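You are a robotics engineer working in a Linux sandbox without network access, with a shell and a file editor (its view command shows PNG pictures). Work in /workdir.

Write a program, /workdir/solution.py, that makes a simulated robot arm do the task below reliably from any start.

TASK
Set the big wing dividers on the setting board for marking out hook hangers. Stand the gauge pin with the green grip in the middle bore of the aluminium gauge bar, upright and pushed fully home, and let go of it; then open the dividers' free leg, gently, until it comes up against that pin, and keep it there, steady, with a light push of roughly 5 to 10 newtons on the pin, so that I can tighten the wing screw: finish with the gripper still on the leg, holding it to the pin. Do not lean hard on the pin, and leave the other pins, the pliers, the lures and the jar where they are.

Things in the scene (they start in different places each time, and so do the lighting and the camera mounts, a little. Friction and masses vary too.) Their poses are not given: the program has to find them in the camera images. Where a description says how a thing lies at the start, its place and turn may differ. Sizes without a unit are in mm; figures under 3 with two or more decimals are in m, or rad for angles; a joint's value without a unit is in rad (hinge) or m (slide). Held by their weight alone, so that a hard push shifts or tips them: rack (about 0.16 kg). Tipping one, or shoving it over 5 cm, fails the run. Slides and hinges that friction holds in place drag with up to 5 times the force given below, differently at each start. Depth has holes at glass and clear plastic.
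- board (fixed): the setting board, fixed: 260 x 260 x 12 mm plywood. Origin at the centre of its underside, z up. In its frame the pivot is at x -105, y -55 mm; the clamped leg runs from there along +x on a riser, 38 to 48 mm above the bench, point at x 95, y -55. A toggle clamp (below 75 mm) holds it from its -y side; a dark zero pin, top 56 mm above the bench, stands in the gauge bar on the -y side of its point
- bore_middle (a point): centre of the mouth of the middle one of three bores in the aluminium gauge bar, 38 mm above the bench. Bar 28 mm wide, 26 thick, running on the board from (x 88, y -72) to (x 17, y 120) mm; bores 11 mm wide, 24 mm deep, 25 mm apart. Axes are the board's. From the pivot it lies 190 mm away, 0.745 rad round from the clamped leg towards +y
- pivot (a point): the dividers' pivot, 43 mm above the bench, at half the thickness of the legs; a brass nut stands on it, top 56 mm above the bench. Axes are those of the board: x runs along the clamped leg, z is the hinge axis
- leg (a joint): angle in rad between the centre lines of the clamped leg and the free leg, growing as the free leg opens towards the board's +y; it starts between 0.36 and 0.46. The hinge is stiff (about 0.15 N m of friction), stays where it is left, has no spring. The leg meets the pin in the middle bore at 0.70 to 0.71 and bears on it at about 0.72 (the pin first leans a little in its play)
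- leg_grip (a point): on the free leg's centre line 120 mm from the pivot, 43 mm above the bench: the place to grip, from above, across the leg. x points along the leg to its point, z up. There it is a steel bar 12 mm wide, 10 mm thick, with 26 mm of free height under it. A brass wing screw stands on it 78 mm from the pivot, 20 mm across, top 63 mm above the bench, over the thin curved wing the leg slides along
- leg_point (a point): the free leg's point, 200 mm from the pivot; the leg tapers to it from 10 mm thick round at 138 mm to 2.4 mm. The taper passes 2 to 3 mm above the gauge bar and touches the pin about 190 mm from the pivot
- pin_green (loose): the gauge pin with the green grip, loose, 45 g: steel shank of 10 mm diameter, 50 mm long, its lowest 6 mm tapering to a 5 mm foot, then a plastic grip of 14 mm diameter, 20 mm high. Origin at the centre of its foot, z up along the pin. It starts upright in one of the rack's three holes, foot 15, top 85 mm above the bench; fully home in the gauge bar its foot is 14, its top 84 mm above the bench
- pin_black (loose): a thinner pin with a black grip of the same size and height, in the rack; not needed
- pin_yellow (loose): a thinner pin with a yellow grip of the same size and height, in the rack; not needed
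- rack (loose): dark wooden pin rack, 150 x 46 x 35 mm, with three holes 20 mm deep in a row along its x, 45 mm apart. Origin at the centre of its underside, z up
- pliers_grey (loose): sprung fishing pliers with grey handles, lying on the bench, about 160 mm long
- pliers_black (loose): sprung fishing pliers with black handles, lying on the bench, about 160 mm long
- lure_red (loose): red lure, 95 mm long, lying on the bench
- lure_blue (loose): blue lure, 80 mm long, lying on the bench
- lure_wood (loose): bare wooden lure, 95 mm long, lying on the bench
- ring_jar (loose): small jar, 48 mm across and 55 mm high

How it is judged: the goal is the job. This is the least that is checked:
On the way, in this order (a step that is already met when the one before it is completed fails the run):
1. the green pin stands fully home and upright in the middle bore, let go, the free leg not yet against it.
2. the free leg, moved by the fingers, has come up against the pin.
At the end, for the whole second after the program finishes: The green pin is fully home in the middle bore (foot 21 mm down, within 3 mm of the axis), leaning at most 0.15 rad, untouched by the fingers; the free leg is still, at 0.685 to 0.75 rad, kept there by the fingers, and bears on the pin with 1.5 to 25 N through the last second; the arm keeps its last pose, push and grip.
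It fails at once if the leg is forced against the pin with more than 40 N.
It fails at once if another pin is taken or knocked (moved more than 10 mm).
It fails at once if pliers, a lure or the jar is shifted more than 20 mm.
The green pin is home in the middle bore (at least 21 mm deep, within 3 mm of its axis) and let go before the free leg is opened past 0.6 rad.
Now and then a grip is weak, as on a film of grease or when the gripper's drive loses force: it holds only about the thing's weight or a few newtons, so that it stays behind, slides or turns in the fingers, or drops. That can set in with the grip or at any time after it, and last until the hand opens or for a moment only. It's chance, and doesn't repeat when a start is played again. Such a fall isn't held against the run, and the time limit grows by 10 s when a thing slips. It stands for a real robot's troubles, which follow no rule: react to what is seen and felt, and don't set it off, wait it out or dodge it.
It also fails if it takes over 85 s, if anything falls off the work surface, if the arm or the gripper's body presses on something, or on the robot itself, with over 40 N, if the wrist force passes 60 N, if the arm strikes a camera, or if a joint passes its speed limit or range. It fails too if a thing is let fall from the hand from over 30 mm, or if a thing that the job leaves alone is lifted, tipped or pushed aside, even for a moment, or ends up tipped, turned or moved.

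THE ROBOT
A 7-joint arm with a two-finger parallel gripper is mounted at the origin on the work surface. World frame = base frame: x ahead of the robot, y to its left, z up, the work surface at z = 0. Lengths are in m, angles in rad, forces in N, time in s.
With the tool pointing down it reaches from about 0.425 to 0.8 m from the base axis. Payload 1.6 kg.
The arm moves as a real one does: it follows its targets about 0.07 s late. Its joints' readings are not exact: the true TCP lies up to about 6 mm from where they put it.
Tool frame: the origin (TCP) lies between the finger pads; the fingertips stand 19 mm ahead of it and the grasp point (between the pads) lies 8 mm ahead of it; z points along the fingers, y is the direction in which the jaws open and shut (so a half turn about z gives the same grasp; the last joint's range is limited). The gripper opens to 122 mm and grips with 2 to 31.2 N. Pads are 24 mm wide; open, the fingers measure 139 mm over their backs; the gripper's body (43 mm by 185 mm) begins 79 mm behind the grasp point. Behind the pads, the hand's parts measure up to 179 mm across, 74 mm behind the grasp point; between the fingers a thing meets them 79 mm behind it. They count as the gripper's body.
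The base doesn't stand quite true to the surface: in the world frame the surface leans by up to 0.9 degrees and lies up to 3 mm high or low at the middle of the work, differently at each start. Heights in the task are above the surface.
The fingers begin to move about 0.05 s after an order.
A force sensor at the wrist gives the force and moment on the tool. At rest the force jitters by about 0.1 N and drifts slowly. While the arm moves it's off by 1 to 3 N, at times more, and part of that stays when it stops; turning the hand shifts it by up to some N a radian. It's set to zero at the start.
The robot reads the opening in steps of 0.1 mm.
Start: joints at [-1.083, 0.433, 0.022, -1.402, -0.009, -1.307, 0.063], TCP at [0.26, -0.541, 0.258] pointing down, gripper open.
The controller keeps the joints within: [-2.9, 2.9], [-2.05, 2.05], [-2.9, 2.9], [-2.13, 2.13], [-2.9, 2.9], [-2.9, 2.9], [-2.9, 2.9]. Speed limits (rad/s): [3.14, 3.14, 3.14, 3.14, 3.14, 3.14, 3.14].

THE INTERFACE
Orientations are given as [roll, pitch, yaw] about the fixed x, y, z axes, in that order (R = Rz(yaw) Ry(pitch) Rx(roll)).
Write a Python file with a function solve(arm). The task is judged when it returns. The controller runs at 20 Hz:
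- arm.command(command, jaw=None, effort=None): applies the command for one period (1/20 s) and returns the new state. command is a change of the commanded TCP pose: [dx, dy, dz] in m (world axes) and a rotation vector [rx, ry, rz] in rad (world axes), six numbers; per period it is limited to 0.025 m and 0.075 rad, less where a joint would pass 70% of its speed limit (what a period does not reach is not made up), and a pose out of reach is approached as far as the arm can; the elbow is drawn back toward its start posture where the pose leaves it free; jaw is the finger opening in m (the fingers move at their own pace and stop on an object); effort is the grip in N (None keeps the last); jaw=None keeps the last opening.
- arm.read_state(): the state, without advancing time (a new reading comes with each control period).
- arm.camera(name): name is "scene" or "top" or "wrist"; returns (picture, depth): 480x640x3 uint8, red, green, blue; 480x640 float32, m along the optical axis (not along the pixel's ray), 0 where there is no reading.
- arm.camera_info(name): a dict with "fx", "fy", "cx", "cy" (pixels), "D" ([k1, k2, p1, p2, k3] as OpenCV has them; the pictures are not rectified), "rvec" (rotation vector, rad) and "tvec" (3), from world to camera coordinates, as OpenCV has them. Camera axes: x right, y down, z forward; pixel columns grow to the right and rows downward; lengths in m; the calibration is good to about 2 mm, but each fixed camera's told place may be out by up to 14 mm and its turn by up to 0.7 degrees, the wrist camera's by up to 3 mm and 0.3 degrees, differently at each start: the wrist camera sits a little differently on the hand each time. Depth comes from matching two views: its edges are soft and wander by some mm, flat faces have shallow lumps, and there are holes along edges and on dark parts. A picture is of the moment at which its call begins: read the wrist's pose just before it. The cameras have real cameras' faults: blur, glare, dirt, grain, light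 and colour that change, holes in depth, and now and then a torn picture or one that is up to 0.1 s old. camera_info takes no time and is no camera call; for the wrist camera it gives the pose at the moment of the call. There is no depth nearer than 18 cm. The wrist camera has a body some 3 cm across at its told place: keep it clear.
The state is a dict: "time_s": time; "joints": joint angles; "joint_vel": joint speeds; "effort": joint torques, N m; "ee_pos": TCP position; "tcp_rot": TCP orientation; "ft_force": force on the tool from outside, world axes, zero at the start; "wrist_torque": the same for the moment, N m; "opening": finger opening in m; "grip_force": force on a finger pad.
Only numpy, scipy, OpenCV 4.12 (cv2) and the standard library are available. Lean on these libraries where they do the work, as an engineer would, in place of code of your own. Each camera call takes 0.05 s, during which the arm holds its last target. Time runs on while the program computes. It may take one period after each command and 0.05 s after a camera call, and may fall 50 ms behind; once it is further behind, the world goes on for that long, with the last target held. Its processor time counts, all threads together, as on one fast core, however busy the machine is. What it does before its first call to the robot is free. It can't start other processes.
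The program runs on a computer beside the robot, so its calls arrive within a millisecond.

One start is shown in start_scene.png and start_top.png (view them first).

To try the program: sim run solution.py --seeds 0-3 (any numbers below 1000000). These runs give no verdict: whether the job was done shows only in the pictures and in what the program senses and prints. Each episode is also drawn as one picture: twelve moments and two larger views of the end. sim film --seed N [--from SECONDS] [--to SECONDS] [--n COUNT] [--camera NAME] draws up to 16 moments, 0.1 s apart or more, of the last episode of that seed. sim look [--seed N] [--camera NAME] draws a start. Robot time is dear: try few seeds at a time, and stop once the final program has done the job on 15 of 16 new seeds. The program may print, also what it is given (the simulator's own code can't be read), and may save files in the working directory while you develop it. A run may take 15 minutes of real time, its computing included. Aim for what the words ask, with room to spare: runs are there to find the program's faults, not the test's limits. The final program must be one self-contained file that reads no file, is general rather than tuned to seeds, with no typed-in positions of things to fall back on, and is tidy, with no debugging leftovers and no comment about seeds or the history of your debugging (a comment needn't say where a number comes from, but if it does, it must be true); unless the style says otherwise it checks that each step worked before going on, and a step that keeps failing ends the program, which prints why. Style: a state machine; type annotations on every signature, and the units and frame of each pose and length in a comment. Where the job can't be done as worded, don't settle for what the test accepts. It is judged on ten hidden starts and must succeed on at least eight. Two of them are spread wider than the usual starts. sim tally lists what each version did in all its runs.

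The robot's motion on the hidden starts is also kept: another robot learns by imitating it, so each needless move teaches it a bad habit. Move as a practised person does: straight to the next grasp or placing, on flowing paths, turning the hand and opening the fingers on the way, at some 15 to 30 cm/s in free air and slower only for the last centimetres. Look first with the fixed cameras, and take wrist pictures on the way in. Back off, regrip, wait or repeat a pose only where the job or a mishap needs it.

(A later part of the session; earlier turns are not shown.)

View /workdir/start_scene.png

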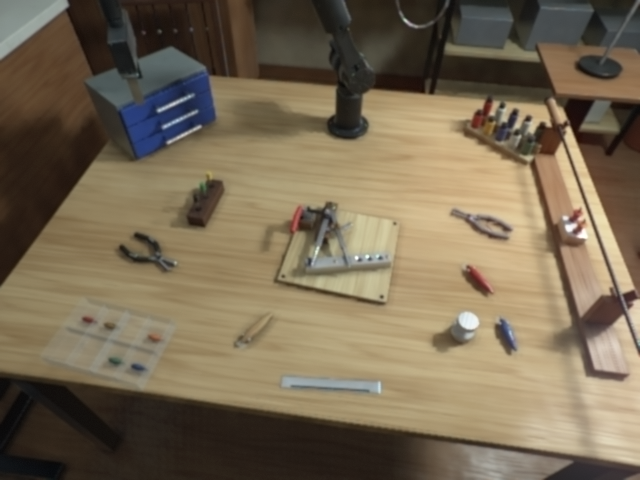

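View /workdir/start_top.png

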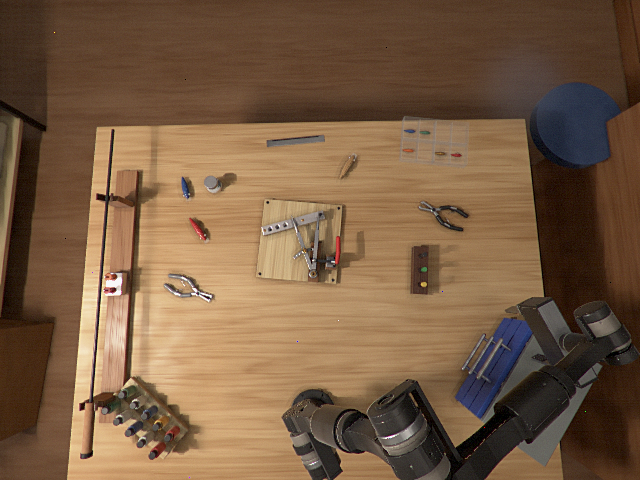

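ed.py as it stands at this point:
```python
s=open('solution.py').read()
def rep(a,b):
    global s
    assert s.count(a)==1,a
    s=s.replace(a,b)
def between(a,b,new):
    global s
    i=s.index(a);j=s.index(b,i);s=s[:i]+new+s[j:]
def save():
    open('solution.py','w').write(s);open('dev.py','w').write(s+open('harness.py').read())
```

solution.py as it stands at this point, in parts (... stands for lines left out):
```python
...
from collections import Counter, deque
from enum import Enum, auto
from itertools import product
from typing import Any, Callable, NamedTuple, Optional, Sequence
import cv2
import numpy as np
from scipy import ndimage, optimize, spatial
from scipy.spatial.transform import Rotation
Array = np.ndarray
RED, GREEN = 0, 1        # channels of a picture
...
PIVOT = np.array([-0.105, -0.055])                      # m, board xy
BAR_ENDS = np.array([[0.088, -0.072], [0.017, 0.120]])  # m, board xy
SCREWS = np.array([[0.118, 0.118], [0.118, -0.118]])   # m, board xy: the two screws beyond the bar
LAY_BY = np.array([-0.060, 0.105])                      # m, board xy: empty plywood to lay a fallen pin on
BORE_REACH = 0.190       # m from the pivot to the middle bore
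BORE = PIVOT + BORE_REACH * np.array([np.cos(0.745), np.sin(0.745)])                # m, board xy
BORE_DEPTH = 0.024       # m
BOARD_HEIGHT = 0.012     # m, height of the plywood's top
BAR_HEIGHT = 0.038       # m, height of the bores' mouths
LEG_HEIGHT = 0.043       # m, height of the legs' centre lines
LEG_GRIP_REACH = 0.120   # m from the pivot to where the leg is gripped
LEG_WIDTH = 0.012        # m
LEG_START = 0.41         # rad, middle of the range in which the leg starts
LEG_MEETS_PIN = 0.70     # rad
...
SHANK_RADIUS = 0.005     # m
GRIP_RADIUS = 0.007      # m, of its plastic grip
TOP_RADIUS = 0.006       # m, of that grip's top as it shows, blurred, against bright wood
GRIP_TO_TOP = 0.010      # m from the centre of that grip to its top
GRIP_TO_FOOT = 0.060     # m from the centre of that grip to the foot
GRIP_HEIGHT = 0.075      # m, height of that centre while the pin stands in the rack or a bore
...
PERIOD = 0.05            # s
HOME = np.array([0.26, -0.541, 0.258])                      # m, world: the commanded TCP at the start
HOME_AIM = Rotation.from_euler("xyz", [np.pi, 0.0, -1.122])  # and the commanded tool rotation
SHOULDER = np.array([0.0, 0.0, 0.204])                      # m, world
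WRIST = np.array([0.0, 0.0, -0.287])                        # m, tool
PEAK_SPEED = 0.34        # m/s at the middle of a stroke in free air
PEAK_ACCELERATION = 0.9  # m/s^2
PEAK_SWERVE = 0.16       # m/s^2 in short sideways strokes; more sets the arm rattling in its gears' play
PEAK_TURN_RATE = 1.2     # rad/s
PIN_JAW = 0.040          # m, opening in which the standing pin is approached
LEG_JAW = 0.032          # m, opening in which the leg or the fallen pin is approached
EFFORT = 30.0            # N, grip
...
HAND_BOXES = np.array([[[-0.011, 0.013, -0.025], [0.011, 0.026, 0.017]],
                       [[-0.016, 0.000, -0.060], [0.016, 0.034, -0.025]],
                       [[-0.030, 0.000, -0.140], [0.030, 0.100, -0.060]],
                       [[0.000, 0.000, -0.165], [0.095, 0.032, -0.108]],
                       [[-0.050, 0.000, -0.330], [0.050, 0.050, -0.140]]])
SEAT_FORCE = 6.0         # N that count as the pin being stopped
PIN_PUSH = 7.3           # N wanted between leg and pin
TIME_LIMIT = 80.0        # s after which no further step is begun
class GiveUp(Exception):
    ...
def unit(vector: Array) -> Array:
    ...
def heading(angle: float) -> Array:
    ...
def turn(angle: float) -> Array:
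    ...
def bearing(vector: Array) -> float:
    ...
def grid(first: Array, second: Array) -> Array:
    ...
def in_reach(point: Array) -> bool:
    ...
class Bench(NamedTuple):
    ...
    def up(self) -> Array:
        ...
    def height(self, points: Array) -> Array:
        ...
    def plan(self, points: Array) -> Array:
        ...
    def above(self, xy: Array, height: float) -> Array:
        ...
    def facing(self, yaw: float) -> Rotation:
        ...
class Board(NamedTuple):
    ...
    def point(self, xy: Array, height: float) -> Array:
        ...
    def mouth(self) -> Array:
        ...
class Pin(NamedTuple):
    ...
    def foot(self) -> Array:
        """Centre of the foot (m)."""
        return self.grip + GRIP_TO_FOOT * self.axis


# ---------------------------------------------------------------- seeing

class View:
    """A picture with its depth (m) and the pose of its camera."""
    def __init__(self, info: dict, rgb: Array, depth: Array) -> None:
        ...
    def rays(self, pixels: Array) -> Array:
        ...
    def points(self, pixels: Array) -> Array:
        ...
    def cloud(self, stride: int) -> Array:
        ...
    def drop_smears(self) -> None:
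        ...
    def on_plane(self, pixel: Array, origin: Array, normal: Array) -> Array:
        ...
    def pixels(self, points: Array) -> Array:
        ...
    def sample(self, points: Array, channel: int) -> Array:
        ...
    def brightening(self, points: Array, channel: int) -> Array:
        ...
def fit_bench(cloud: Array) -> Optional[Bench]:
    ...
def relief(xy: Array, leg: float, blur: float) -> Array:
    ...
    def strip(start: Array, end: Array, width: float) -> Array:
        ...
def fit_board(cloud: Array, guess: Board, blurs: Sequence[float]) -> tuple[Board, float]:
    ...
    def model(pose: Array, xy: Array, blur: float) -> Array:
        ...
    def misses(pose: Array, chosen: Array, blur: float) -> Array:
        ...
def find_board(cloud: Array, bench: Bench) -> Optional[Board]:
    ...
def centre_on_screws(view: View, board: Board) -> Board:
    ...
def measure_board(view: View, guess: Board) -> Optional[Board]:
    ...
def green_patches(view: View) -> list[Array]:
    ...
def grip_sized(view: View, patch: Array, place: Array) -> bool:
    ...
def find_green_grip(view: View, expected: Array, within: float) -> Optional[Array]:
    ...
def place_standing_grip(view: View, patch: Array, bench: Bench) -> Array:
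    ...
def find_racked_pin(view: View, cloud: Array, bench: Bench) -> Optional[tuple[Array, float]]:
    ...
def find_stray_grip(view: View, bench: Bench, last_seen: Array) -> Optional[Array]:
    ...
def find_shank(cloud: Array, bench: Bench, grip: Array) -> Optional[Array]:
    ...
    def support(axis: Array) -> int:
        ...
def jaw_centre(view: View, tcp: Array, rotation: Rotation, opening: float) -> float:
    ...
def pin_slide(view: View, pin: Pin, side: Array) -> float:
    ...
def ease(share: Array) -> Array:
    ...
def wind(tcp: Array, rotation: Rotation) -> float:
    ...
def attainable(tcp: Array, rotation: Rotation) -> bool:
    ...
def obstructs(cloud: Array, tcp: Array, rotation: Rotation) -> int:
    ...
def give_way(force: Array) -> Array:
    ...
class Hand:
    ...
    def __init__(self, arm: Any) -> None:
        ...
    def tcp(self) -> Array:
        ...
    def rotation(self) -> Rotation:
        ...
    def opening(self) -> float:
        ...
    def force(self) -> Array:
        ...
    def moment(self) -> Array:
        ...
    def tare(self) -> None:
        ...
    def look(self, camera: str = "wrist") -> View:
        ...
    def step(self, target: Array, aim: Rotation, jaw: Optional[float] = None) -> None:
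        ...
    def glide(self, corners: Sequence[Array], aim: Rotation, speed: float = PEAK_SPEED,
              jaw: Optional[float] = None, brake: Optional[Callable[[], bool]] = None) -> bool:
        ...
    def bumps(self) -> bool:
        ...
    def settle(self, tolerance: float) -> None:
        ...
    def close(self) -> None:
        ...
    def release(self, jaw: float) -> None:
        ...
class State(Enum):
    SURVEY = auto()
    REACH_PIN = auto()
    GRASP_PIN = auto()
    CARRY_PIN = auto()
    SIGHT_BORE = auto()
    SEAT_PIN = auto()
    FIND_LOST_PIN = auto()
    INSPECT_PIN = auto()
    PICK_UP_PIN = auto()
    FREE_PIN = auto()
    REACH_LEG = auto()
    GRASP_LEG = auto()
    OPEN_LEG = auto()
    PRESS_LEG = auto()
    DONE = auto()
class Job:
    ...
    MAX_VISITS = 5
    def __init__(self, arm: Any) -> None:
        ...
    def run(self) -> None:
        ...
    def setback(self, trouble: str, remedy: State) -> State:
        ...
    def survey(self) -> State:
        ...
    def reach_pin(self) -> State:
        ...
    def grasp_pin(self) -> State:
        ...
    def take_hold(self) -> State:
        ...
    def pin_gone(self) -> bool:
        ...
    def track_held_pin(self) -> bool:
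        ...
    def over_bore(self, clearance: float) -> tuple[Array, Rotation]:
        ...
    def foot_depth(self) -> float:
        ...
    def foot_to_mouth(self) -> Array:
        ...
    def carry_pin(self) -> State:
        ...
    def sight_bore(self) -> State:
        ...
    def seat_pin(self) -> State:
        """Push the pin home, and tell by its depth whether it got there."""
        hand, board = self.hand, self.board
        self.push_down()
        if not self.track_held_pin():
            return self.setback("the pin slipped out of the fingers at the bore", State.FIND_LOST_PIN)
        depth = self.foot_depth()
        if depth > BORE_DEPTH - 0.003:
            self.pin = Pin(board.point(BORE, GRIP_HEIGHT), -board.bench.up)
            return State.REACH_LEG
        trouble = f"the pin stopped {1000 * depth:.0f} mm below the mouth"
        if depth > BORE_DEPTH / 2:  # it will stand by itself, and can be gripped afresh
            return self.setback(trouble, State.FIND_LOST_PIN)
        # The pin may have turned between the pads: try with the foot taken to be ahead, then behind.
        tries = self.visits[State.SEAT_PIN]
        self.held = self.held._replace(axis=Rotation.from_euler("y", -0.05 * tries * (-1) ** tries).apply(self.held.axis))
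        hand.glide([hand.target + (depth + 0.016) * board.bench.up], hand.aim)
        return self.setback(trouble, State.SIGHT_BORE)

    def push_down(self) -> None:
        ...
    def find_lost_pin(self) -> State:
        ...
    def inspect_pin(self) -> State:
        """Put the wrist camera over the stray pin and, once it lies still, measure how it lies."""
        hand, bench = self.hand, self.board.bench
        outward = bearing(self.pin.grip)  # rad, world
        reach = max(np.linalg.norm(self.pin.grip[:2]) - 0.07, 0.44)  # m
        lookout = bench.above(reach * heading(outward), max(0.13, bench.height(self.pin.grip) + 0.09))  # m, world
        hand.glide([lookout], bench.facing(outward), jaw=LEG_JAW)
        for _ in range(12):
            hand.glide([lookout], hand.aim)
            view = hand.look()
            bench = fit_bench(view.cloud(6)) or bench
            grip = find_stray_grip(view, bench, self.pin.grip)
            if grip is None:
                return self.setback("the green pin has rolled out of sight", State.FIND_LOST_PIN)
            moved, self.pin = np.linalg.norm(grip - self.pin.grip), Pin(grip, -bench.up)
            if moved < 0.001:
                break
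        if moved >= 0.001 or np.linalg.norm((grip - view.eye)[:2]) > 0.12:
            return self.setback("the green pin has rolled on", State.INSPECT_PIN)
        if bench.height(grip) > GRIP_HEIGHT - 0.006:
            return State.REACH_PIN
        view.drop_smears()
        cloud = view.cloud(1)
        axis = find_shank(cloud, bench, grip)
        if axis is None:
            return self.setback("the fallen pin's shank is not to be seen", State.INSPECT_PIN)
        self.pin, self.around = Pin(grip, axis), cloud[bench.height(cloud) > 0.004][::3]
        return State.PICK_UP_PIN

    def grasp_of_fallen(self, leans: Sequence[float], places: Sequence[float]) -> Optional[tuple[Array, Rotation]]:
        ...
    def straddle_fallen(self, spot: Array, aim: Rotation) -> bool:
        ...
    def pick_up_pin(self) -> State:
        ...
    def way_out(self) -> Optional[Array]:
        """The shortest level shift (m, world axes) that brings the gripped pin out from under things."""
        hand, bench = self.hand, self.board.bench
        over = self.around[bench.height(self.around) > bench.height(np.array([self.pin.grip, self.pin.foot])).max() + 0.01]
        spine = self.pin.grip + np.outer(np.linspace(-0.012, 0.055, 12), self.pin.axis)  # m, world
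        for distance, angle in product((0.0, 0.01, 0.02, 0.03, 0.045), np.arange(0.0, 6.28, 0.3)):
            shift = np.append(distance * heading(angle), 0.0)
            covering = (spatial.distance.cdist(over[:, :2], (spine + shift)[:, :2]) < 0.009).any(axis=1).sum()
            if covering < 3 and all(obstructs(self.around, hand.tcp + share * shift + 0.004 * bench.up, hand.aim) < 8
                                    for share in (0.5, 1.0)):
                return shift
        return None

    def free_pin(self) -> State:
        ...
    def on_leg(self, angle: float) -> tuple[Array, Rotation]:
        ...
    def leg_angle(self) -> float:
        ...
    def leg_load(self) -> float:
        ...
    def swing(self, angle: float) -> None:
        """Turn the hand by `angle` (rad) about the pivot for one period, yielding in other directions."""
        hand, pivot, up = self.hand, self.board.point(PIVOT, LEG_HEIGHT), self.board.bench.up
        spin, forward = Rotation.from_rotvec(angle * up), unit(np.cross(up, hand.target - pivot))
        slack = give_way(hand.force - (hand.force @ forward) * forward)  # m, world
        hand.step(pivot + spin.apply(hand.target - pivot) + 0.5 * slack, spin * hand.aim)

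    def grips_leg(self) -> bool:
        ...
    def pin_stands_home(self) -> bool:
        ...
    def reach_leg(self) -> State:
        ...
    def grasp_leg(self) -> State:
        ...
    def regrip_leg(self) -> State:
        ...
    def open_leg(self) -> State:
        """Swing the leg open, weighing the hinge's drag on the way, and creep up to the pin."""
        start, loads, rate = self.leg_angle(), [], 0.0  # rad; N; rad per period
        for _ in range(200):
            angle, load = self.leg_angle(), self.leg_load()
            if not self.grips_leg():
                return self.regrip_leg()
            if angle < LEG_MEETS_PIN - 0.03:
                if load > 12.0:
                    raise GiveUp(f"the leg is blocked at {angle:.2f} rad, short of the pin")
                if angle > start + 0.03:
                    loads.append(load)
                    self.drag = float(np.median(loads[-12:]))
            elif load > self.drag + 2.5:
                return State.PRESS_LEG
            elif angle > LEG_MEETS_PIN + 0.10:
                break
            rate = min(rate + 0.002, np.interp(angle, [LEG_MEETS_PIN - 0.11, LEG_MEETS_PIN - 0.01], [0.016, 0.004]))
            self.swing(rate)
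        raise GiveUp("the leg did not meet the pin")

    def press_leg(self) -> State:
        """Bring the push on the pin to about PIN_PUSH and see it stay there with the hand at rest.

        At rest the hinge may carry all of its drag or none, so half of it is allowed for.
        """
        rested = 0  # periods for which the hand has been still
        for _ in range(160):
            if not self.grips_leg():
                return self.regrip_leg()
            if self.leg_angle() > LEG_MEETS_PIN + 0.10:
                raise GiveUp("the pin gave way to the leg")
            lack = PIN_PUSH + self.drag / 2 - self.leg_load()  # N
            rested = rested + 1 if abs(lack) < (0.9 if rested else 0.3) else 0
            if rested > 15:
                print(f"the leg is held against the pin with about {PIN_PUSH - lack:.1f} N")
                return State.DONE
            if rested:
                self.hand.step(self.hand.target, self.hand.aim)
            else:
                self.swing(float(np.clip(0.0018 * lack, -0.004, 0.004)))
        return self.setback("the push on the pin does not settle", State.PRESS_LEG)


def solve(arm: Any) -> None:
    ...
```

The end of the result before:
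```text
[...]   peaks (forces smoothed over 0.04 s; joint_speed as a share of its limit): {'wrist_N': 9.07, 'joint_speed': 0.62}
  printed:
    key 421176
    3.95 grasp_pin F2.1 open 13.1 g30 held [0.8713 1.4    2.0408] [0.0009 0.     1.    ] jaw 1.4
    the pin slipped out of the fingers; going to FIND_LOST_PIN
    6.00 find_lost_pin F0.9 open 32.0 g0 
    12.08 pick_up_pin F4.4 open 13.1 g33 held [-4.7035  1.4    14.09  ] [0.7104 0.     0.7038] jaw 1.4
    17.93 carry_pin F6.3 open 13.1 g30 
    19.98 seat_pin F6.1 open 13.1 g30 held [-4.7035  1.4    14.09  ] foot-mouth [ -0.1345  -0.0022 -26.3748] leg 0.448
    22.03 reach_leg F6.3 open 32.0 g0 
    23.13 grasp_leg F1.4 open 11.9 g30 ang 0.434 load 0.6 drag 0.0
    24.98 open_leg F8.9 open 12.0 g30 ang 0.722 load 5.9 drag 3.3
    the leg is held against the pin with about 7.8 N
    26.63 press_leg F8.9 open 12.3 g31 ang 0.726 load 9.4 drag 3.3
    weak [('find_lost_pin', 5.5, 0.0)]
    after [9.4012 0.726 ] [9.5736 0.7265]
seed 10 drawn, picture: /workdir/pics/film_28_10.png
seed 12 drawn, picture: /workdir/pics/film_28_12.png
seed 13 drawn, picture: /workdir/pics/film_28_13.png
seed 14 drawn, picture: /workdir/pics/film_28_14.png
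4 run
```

```bash
cd /workdir; python3 - <<'E'
from ed import *
rep('''        self.pin, self.around = Pin(grip, axis), cloud[bench.height(cloud) > 0.004][::3]
''','''        self.pin = Pin(grip, axis)
        raised = cloud[bench.height(cloud) > 0.004][::3]  # m, world
        self.around = raised[spatial.distance.cdist(raised, self.pin.spine).min(axis=1) > 0.010]
''')
rep('''        return self.grip + GRIP_TO_FOOT * self.axis
''','''        return self.grip + GRIP_TO_FOOT * self.axis

    @property
    def spine(self) -> Array:
        """Points (m) along the axis from top to foot."""
        return self.grip + np.outer(np.linspace(-GRIP_TO_TOP, GRIP_TO_FOOT, 15), self.axis)
''')
between("        over = self.around[","        for distance, angle",'''        spine = self.pin.spine                                                            # m, world
        over = self.around[bench.height(self.around) > bench.height(spine).max() + 0.01]  # m, world
''')
rep("< 0.009).any(axis=1)","< GRIP_RADIUS).any(axis=1)")
rep("hand.glide([hand.target + (depth + 0.016) * board.bench.up], hand.aim)","hand.glide([self.over_bore(0.028)[0]], hand.aim)")
between("    def swing","        hand, pivot, up",'''    def swing(self, angle: float, twist: float) -> None:
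        """For one period go `angle` (rad) round the pivot and turn by `twist` (rad), yielding in other directions."""
''')
rep("0.5 * slack, spin * hand.aim)","0.5 * slack, Rotation.from_rotvec(twist * up) * hand.aim)")
rep("self.swing(rate)","self.swing(rate, rate)")
rep('''                self.swing(float(np.clip(0.0018 * lack, -0.004, 0.004)))
''','''                # The leg has stopped, so turning the hand much further would only prise the jaws apart.
                rate = float(np.clip(0.003 * lack, -0.006, 0.006))  # rad per period
                self.swing(rate, 0.2 * rate)
''')
rep("(0.9 if rested else 0.3)","(0.6 if rested else 0.3)")
rep("rested > 15","rested > 8")
save()
E
(cat dev.py inj.py; echo "DROP=24;WEAK=0") > dev2.py; sim run dev2.py --seeds 10; (cat dev.py inj.py; echo "DROP=1;WEAK=1") | sed 's/DROP+5/DROP+9/' > dev2.py; sim run dev2.py --seeds 15;  (cat dev.py inj.py; echo "DROP=47;WEAK=0") > dev2.py; sim run dev2.py --seeds 16-17;  (cat dev.py inj.py; echo "DROP=11;WEAK=0") > dev2.py; sim run dev2.py --seeds 18
```

```text
seed 10: ran (26.27 s, 0.12 s of it while the program computed)
  peaks (forces smoothed over 0.04 s; joint_speed as a share of its limit): {'wrist_N': 9.26, 'joint_speed': 0.41}
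  printed:
    key 526624
    3.60 grasp_pin F1.9 open 13.1 g30 held [ 1.0259 -0.9     2.204 ] [0.0008 0.     1.    ] jaw -0.9
    the pin slipped out of the fingers; going to FIND_LOST_PIN
    5.65 find_lost_pin F0.9 open 32.0 g0 
    10.37 pick_up_pin F6.2 open 13.2 g32 held [-5.0883 -0.9    14.4534] [ 0.8901 -0.      0.4558] jaw -0.9
    13.72 carry_pin F8.4 open 13.2 g30 
    14.37 sight_bore F6.3 open 13.2 g30 
    the pin stopped -2 mm below the mouth; going to SIGHT_BORE
    15.87 seat_pin F9.1 open 13.2 g30 held [-5.0883 -0.9    14.4534] foot-mouth [-0.5191  2.0547 15.5713] leg 0.428
    the pin stopped -0 mm below the mouth; going to SIGHT_BORE
    18.02 seat_pin F9.0 open 13.2 g30 held [-5.0883 -0.9    14.4534] foot-mouth [-4.0928 -5.1289 21.9725] leg 0.426
    the pin stopped -1 mm below the mouth; going to SIGHT_BORE
    20.27 seat_pin F9.4 open 13.2 g30 held [-5.0883 -0.9    14.4534] foot-mouth [ 3.9067  7.2493 18.3781] leg 0.426
    the pin stopped -2 mm below the mouth; going to SIGHT_BORE
    22.42 seat_pin F9.1 open 13.2 g30 held [-5.0883 -0.9    14.4534] foot-mouth [-7.7861 -9.9932 24.4799] leg 0.433
    the pin stopped 1 mm below the mouth; going to SIGHT_BORE
    24.92 seat_pin F9.0 open 13.2 g30 held [-5.0883 -0.9    14.4534] foot-mouth [ 5.8615 12.7469 14.1601] leg 0.421
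    STOPPED SIGHT_BORE was tried 5 times; last trouble: the pin stopped 1 mm below the mouth
seed 10 drawn, picture: /workdir/pics/film_29_10.png
1 run
seed 15: ran (10.32 s, 0.07 s of it while the program computed)
  peaks (forces smoothed over 0.04 s; joint_speed as a share of its limit): {'wrist_N': 1.15, 'joint_speed': 0.19}
  printed:
    key 194871
    3.33 grasp_pin F2.0 open 13.2 g30 held [ 0.2089 -2.1     2.3088] [-0.0013 -0.      1.    ] jaw -2.1
    the pin slipped out of the fingers; going to FIND_LOST_PIN
    4.33 find_lost_pin F1.2 open 32.0 g0 
    5.92 grasp_pin F1.9 open 13.2 g30 held [ 0.4656 -1.1     2.5276] [-0.0003 -0.      1.    ] jaw -1.1
    slide 6.0 the wrist camera cannot make out the gauge bar; going to SIGHT_BORE
    the wrist camera cannot make out the gauge bar; going to SIGHT_BORE
    the wrist camera cannot make out the gauge bar; going to SIGHT_BORE
    the wrist camera cannot make out the gauge bar; going to SIGHT_BORE
    the wrist camera cannot make out the gauge bar; going to SIGHT_BORE
    STOPPED SIGHT_BORE was tried 5 times; last trouble: the wrist camera cannot make out the gauge bar
seed 15 drawn, picture: /workdir/pics/film_30_15.png
1 run
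seed 16: ran (17.0 s, 0.05 s of it while the program computed)
  peaks (forces smoothed over 0.04 s; joint_speed as a share of its limit): {'wrist_N': 13.25, 'joint_speed': 0.16}
  printed:
    key 137976
    4.10 grasp_pin F2.4 open 13.2 g30 held [0.2514 0.3    2.4724] [-0.001 -0.     1.   ] jaw 0.3
    slide 0.4 slide 0.8 9.10 seat_pin F8.2 open 13.2 g30 held [0.683  0.3    2.9524] foot-mouth [  0.7808   0.5343 -24.5709] leg 0.418
    10.45 reach_leg F8.4 open 32.0 g0 
    11.55 grasp_leg F2.2 open 11.9 g30 ang 0.421 load 0.2 drag 0.0
    13.10 open_leg F10.4 open 11.9 g30 ang 0.710 load 3.4 drag 0.9
    the leg is held against the pin with about 7.2 N
    14.55 press_leg F13.0 open 11.9 g30 ang 0.715 load 7.6 drag 0.9
    weak []
    after [7.6976 0.7151] [7.8408 0.7154]
seed 17: ran (32.19 s, 0.24 s of it while the program computed)
  peaks (forces smoothed over 0.04 s; joint_speed as a share of its limit): {'wrist_N': 11.46, 'joint_speed': 0.62}
  printed:
    key 114779
    3.73 grasp_pin F1.8 open 13.2 g30 held [0.1049 0.2    2.6909] [-0.0004 -0.      1.    ] jaw 0.2
    the pin slipped out of the fingers; going to FIND_LOST_PIN
    7.03 find_lost_pin F0.8 open 32.0 g0 
    12.74 pick_up_pin F1.9 open 12.7 g30 held [-3.6495  0.2    14.1946] [ 0.8911 -0.      0.4538] jaw 0.2
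    the pin stopped 2 mm below the mouth; going to SIGHT_BORE
    19.39 seat_pin F9.1 open 12.6 g30 held [-3.6495  0.2    14.1946] foot-mouth [ 0.6545  2.112  20.5441] leg 0.399
    the pin stopped 2 mm below the mouth; going to SIGHT_BORE
    21.64 seat_pin F9.0 open 12.6 g30 held [-3.6495  0.2    14.1946] foot-mouth [-4.1295 -5.8827 21.3516] leg 0.397
    23.44 seat_pin F6.6 open 12.6 g30 held [-3.6495  0.2    14.1946] foot-mouth [  0.3034  -0.7891 -24.761 ] leg 0.398
    25.84 reach_leg F6.8 open 32.0 g0 
    26.94 grasp_leg F3.5 open 11.9 g30 ang 0.368 load -2.0 drag 0.0
    28.74 open_leg F8.1 open 11.9 g30 ang 0.700 load 4.4 drag 1.7
    the leg is held against the pin with about 7.3 N
    29.74 press_leg F11.8 open 11.9 g30 ang 0.705 load 8.2 drag 1.7
    weak [('find_lost_pin', 6.4, 0.0)]
    after [8.1195 0.7046] [8.3268 0.7051]
seed 16 drawn, picture: /workdir/pics/film_32_16.png
seed 17 drawn, picture: /workdir/pics/film_32_17.png
2 run
seed 18: ran (28.5 s)
  peaks (forces smoothed over 0.04 s; joint_speed as a share of its limit): {'wrist_N': 12.6, 'joint_speed': 0.25}
  printed:
    key 237508
    3.40 grasp_pin F1.2 open 13.1 g30 held [1.4637 1.2    1.8135] [0.0018 0.     1.    ] jaw 1.2
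    the pin slipped out of the fingers; going to FIND_LOST_PIN
    4.80 find_lost_pin F0.7 open 32.0 g0 
    8.70 grasp_pin F1.9 open 13.8 g29 held [0.2891 1.2    2.4099] [-0.0017 -0.      1.    ] jaw 1.2
    slide 2.0 slide -0.0 the pin stopped -1 mm below the mouth; going to SIGHT_BORE
    13.70 seat_pin F10.3 open 13.2 g30 held [1.0077 1.2    3.2099] foot-mouth [ 2.8277  0.9318 21.3169] leg 0.456
    slide 0.4 the pin stopped -1 mm below the mouth; going to SIGHT_BORE
    15.95 seat_pin F9.4 open 13.2 g30 held [1.1595 1.2    3.3697] foot-mouth [-8.3889 -1.5136 21.0235] leg 0.460
    slide -1.2 the pin stopped -0 mm below the mouth; going to SIGHT_BORE
    18.05 seat_pin F12.1 open 13.2 g30 held [0.7523 1.2    2.8903] foot-mouth [ 7.1731  1.1202 23.3464] leg 0.454
    slide 1.2 20.55 seat_pin F9.2 open 13.2 g30 held [1.2314 1.2    3.368 ] foot-mouth [  0.8433   0.5883 -22.5078] leg 0.456
    21.90 reach_leg F9.1 open 32.0 g0 
    23.00 grasp_leg F3.2 open 11.9 g30 ang 0.457 load 1.1 drag 0.0
    24.45 open_leg F10.9 open 11.9 g30 ang 0.718 load 4.5 drag 2.0
    the leg is held against the pin with about 7.3 N
    26.05 press_leg F12.3 open 11.9 g30 ang 0.722 load 8.3 drag 2.0
    weak [('find_lost_pin', 4.3, 0.0)]
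    after [8.2723 0.722 ] [8.4312 0.7224]
seed 18 drawn, picture: /workdir/pics/film_33_18.png
1 run
```

```bash
cd /workdir; cat > v10.py <<'E'
from solution import *
import pickle,glob,sys
np.set_printoptions(precision=3,suppress=True,linewidth=170)
rows=[]
for k in sys.argv[1:]:
    log,pics=pickle.load(open(f'd/r_{k}.pkl','rb'))
    v=View(*pics[0][3:]);P=v.cloud(2);G=find_board(P,fit_bench(P));print(k,G[1:])
    S=[p for p in pics if p[0]=='sight_bore']
    for p in S:
        v=View(*p[3:]);v.drop_smears();C=v.cloud(3);b=fit_bench(C);m,a=fit_board(C,G._replace(bench=b),[.025,.01,.004]);print('  ',b,m[1:],a)
    p=S[0];v=View(*p[3:]);b=fit_bench(v.cloud(3));d=p[5];H=np.zeros(d.shape);H.T[d.T>0]=b.height(v.cloud(1))
    a=cv2.applyColorMap(np.clip((H+.01)/.1*255,0,255).astype('u1'),cv2.COLORMAP_TURBO);a[d==0]=0
    n=lambda im:np.clip(im[...,::-1]*(200/np.percentile(im,98)),0,255).astype('u1')
    q=([p for p in pics if p[0]=='seat_pin']+[pics[0]])[0]
    rows.append(np.hstack([n(p[4]),a,cv2.resize(n(q[4])[150:390,160:480],None,fx=2,fy=2)]))
cv2.imwrite('pics/m.png',np.vstack(rows))
E
python3 v10.py 194871 526624 114779 237508
```

View /workdir/pics/m.png

```text
194871 (array([0.537, 0.198]), -0.2161643643819592, 0.4162226587691368)
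   Bench(slope=array([-0.005,  0.016]), level=0.0023787412933985847) (array([0.537, 0.198]), -0.2161643643819592, 0.4162226587691368) 0.0
   Bench(slope=array([-0.005,  0.016]), level=0.0022133942117851494) (array([0.537, 0.198]), -0.2161643643819592, 0.4162226587691368) 0.0
   Bench(slope=array([-0.005,  0.016]), level=0.0023191132643083094) (array([0.537, 0.198]), -0.2161643643819592, 0.4162226587691368) 0.0
   Bench(slope=array([-0.006,  0.018]), level=0.0033476031138709216) (array([0.537, 0.198]), -0.2161643643819592, 0.4162226587691368) 0.0
   Bench(slope=array([-0.003,  0.015]), level=0.0023242385001193524) (array([0.537, 0.198]), -0.2161643643819592, 0.4162226587691368) 0.0
   Bench(slope=array([-0.004,  0.016]), level=0.002037495468562963) (array([0.537, 0.198]), -0.2161643643819592, 0.4162226587691368) 0.0
526624 (array([ 0.601, -0.057]), -0.1847614648857759, 0.4230149767225843)
   Bench(slope=array([-0.019,  0.008]), level=0.013238762146713426) (array([ 0.597, -0.053]), -0.16300165107207146, 0.4277221564551395) 0.9416666666666667
   Bench(slope=array([-0.018,  0.009]), level=0.013789635444672316) (array([ 0.597, -0.053]), -0.16443992095365342, 0.8240435914205468) 0.8953846153846153
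   Bench(slope=array([-0.018,  0.008]), level=0.013008474610313979) (array([ 0.597, -0.053]), -0.16333545103830582, 0.42647218839474954) 0.8909574468085106
   Bench(slope=array([-0.018,  0.009]), level=0.01262060525337315) (array([ 0.597, -0.053]), -0.16314161539744476, 0.5681079311389249) 0.9446153846153846
   Bench(slope=array([-0.017,  0.01 ]), level=0.013720338845126221) (array([ 0.597, -0.053]), -0.16215500075654637, 0.42051241136426853) 0.8575757575757575
114779 (array([0.559, 0.093]), -0.0669035650181967, 0.385553807405473)
   Bench(slope=array([0.002, 0.01 ]), level=0.0008975785399520643) (array([0.575, 0.09 ]), -0.053174930569865254, 0.3994163093474147) 0.8737864077669902
   Bench(slope=array([-0.   ,  0.011]), level=0.0012225352610233072) (array([0.574, 0.091]), -0.05139076485010855, 1.0310598491244616) 0.781491002570694
   Bench(slope=array([-0.001,  0.01 ]), level=0.0012906425147838493) (array([0.574, 0.091]), -0.05289148465011318, 0.4004249957528549) 0.837696335078534
237508 (array([0.607, 0.039]), -0.2185733172539517, 0.46287935192619806)
   Bench(slope=array([0.008, 0.003]), level=-0.002054086201981429) (array([0.597, 0.036]), -0.19841090792291188, 0.45684750651437966) 0.9029680365296804
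   Bench(slope=array([0.008, 0.003]), level=-0.0020726268493065445) (array([0.597, 0.036]), -0.20143839581689352, 0.45750411456386636) 0.9119496855345912
   Bench(slope=array([0.008, 0.003]), level=-0.0018019329630622701) (array([0.597, 0.036]), -0.20116915882448655, 0.45610686891899094) 0.9159836065573771
   Bench(slope=array([0.008, 0.003]), level=-0.002176364172786027) (array([0.597, 0.036]), -0.2007775545623012, 0.4562910554388548) 0.9008810572687225
```

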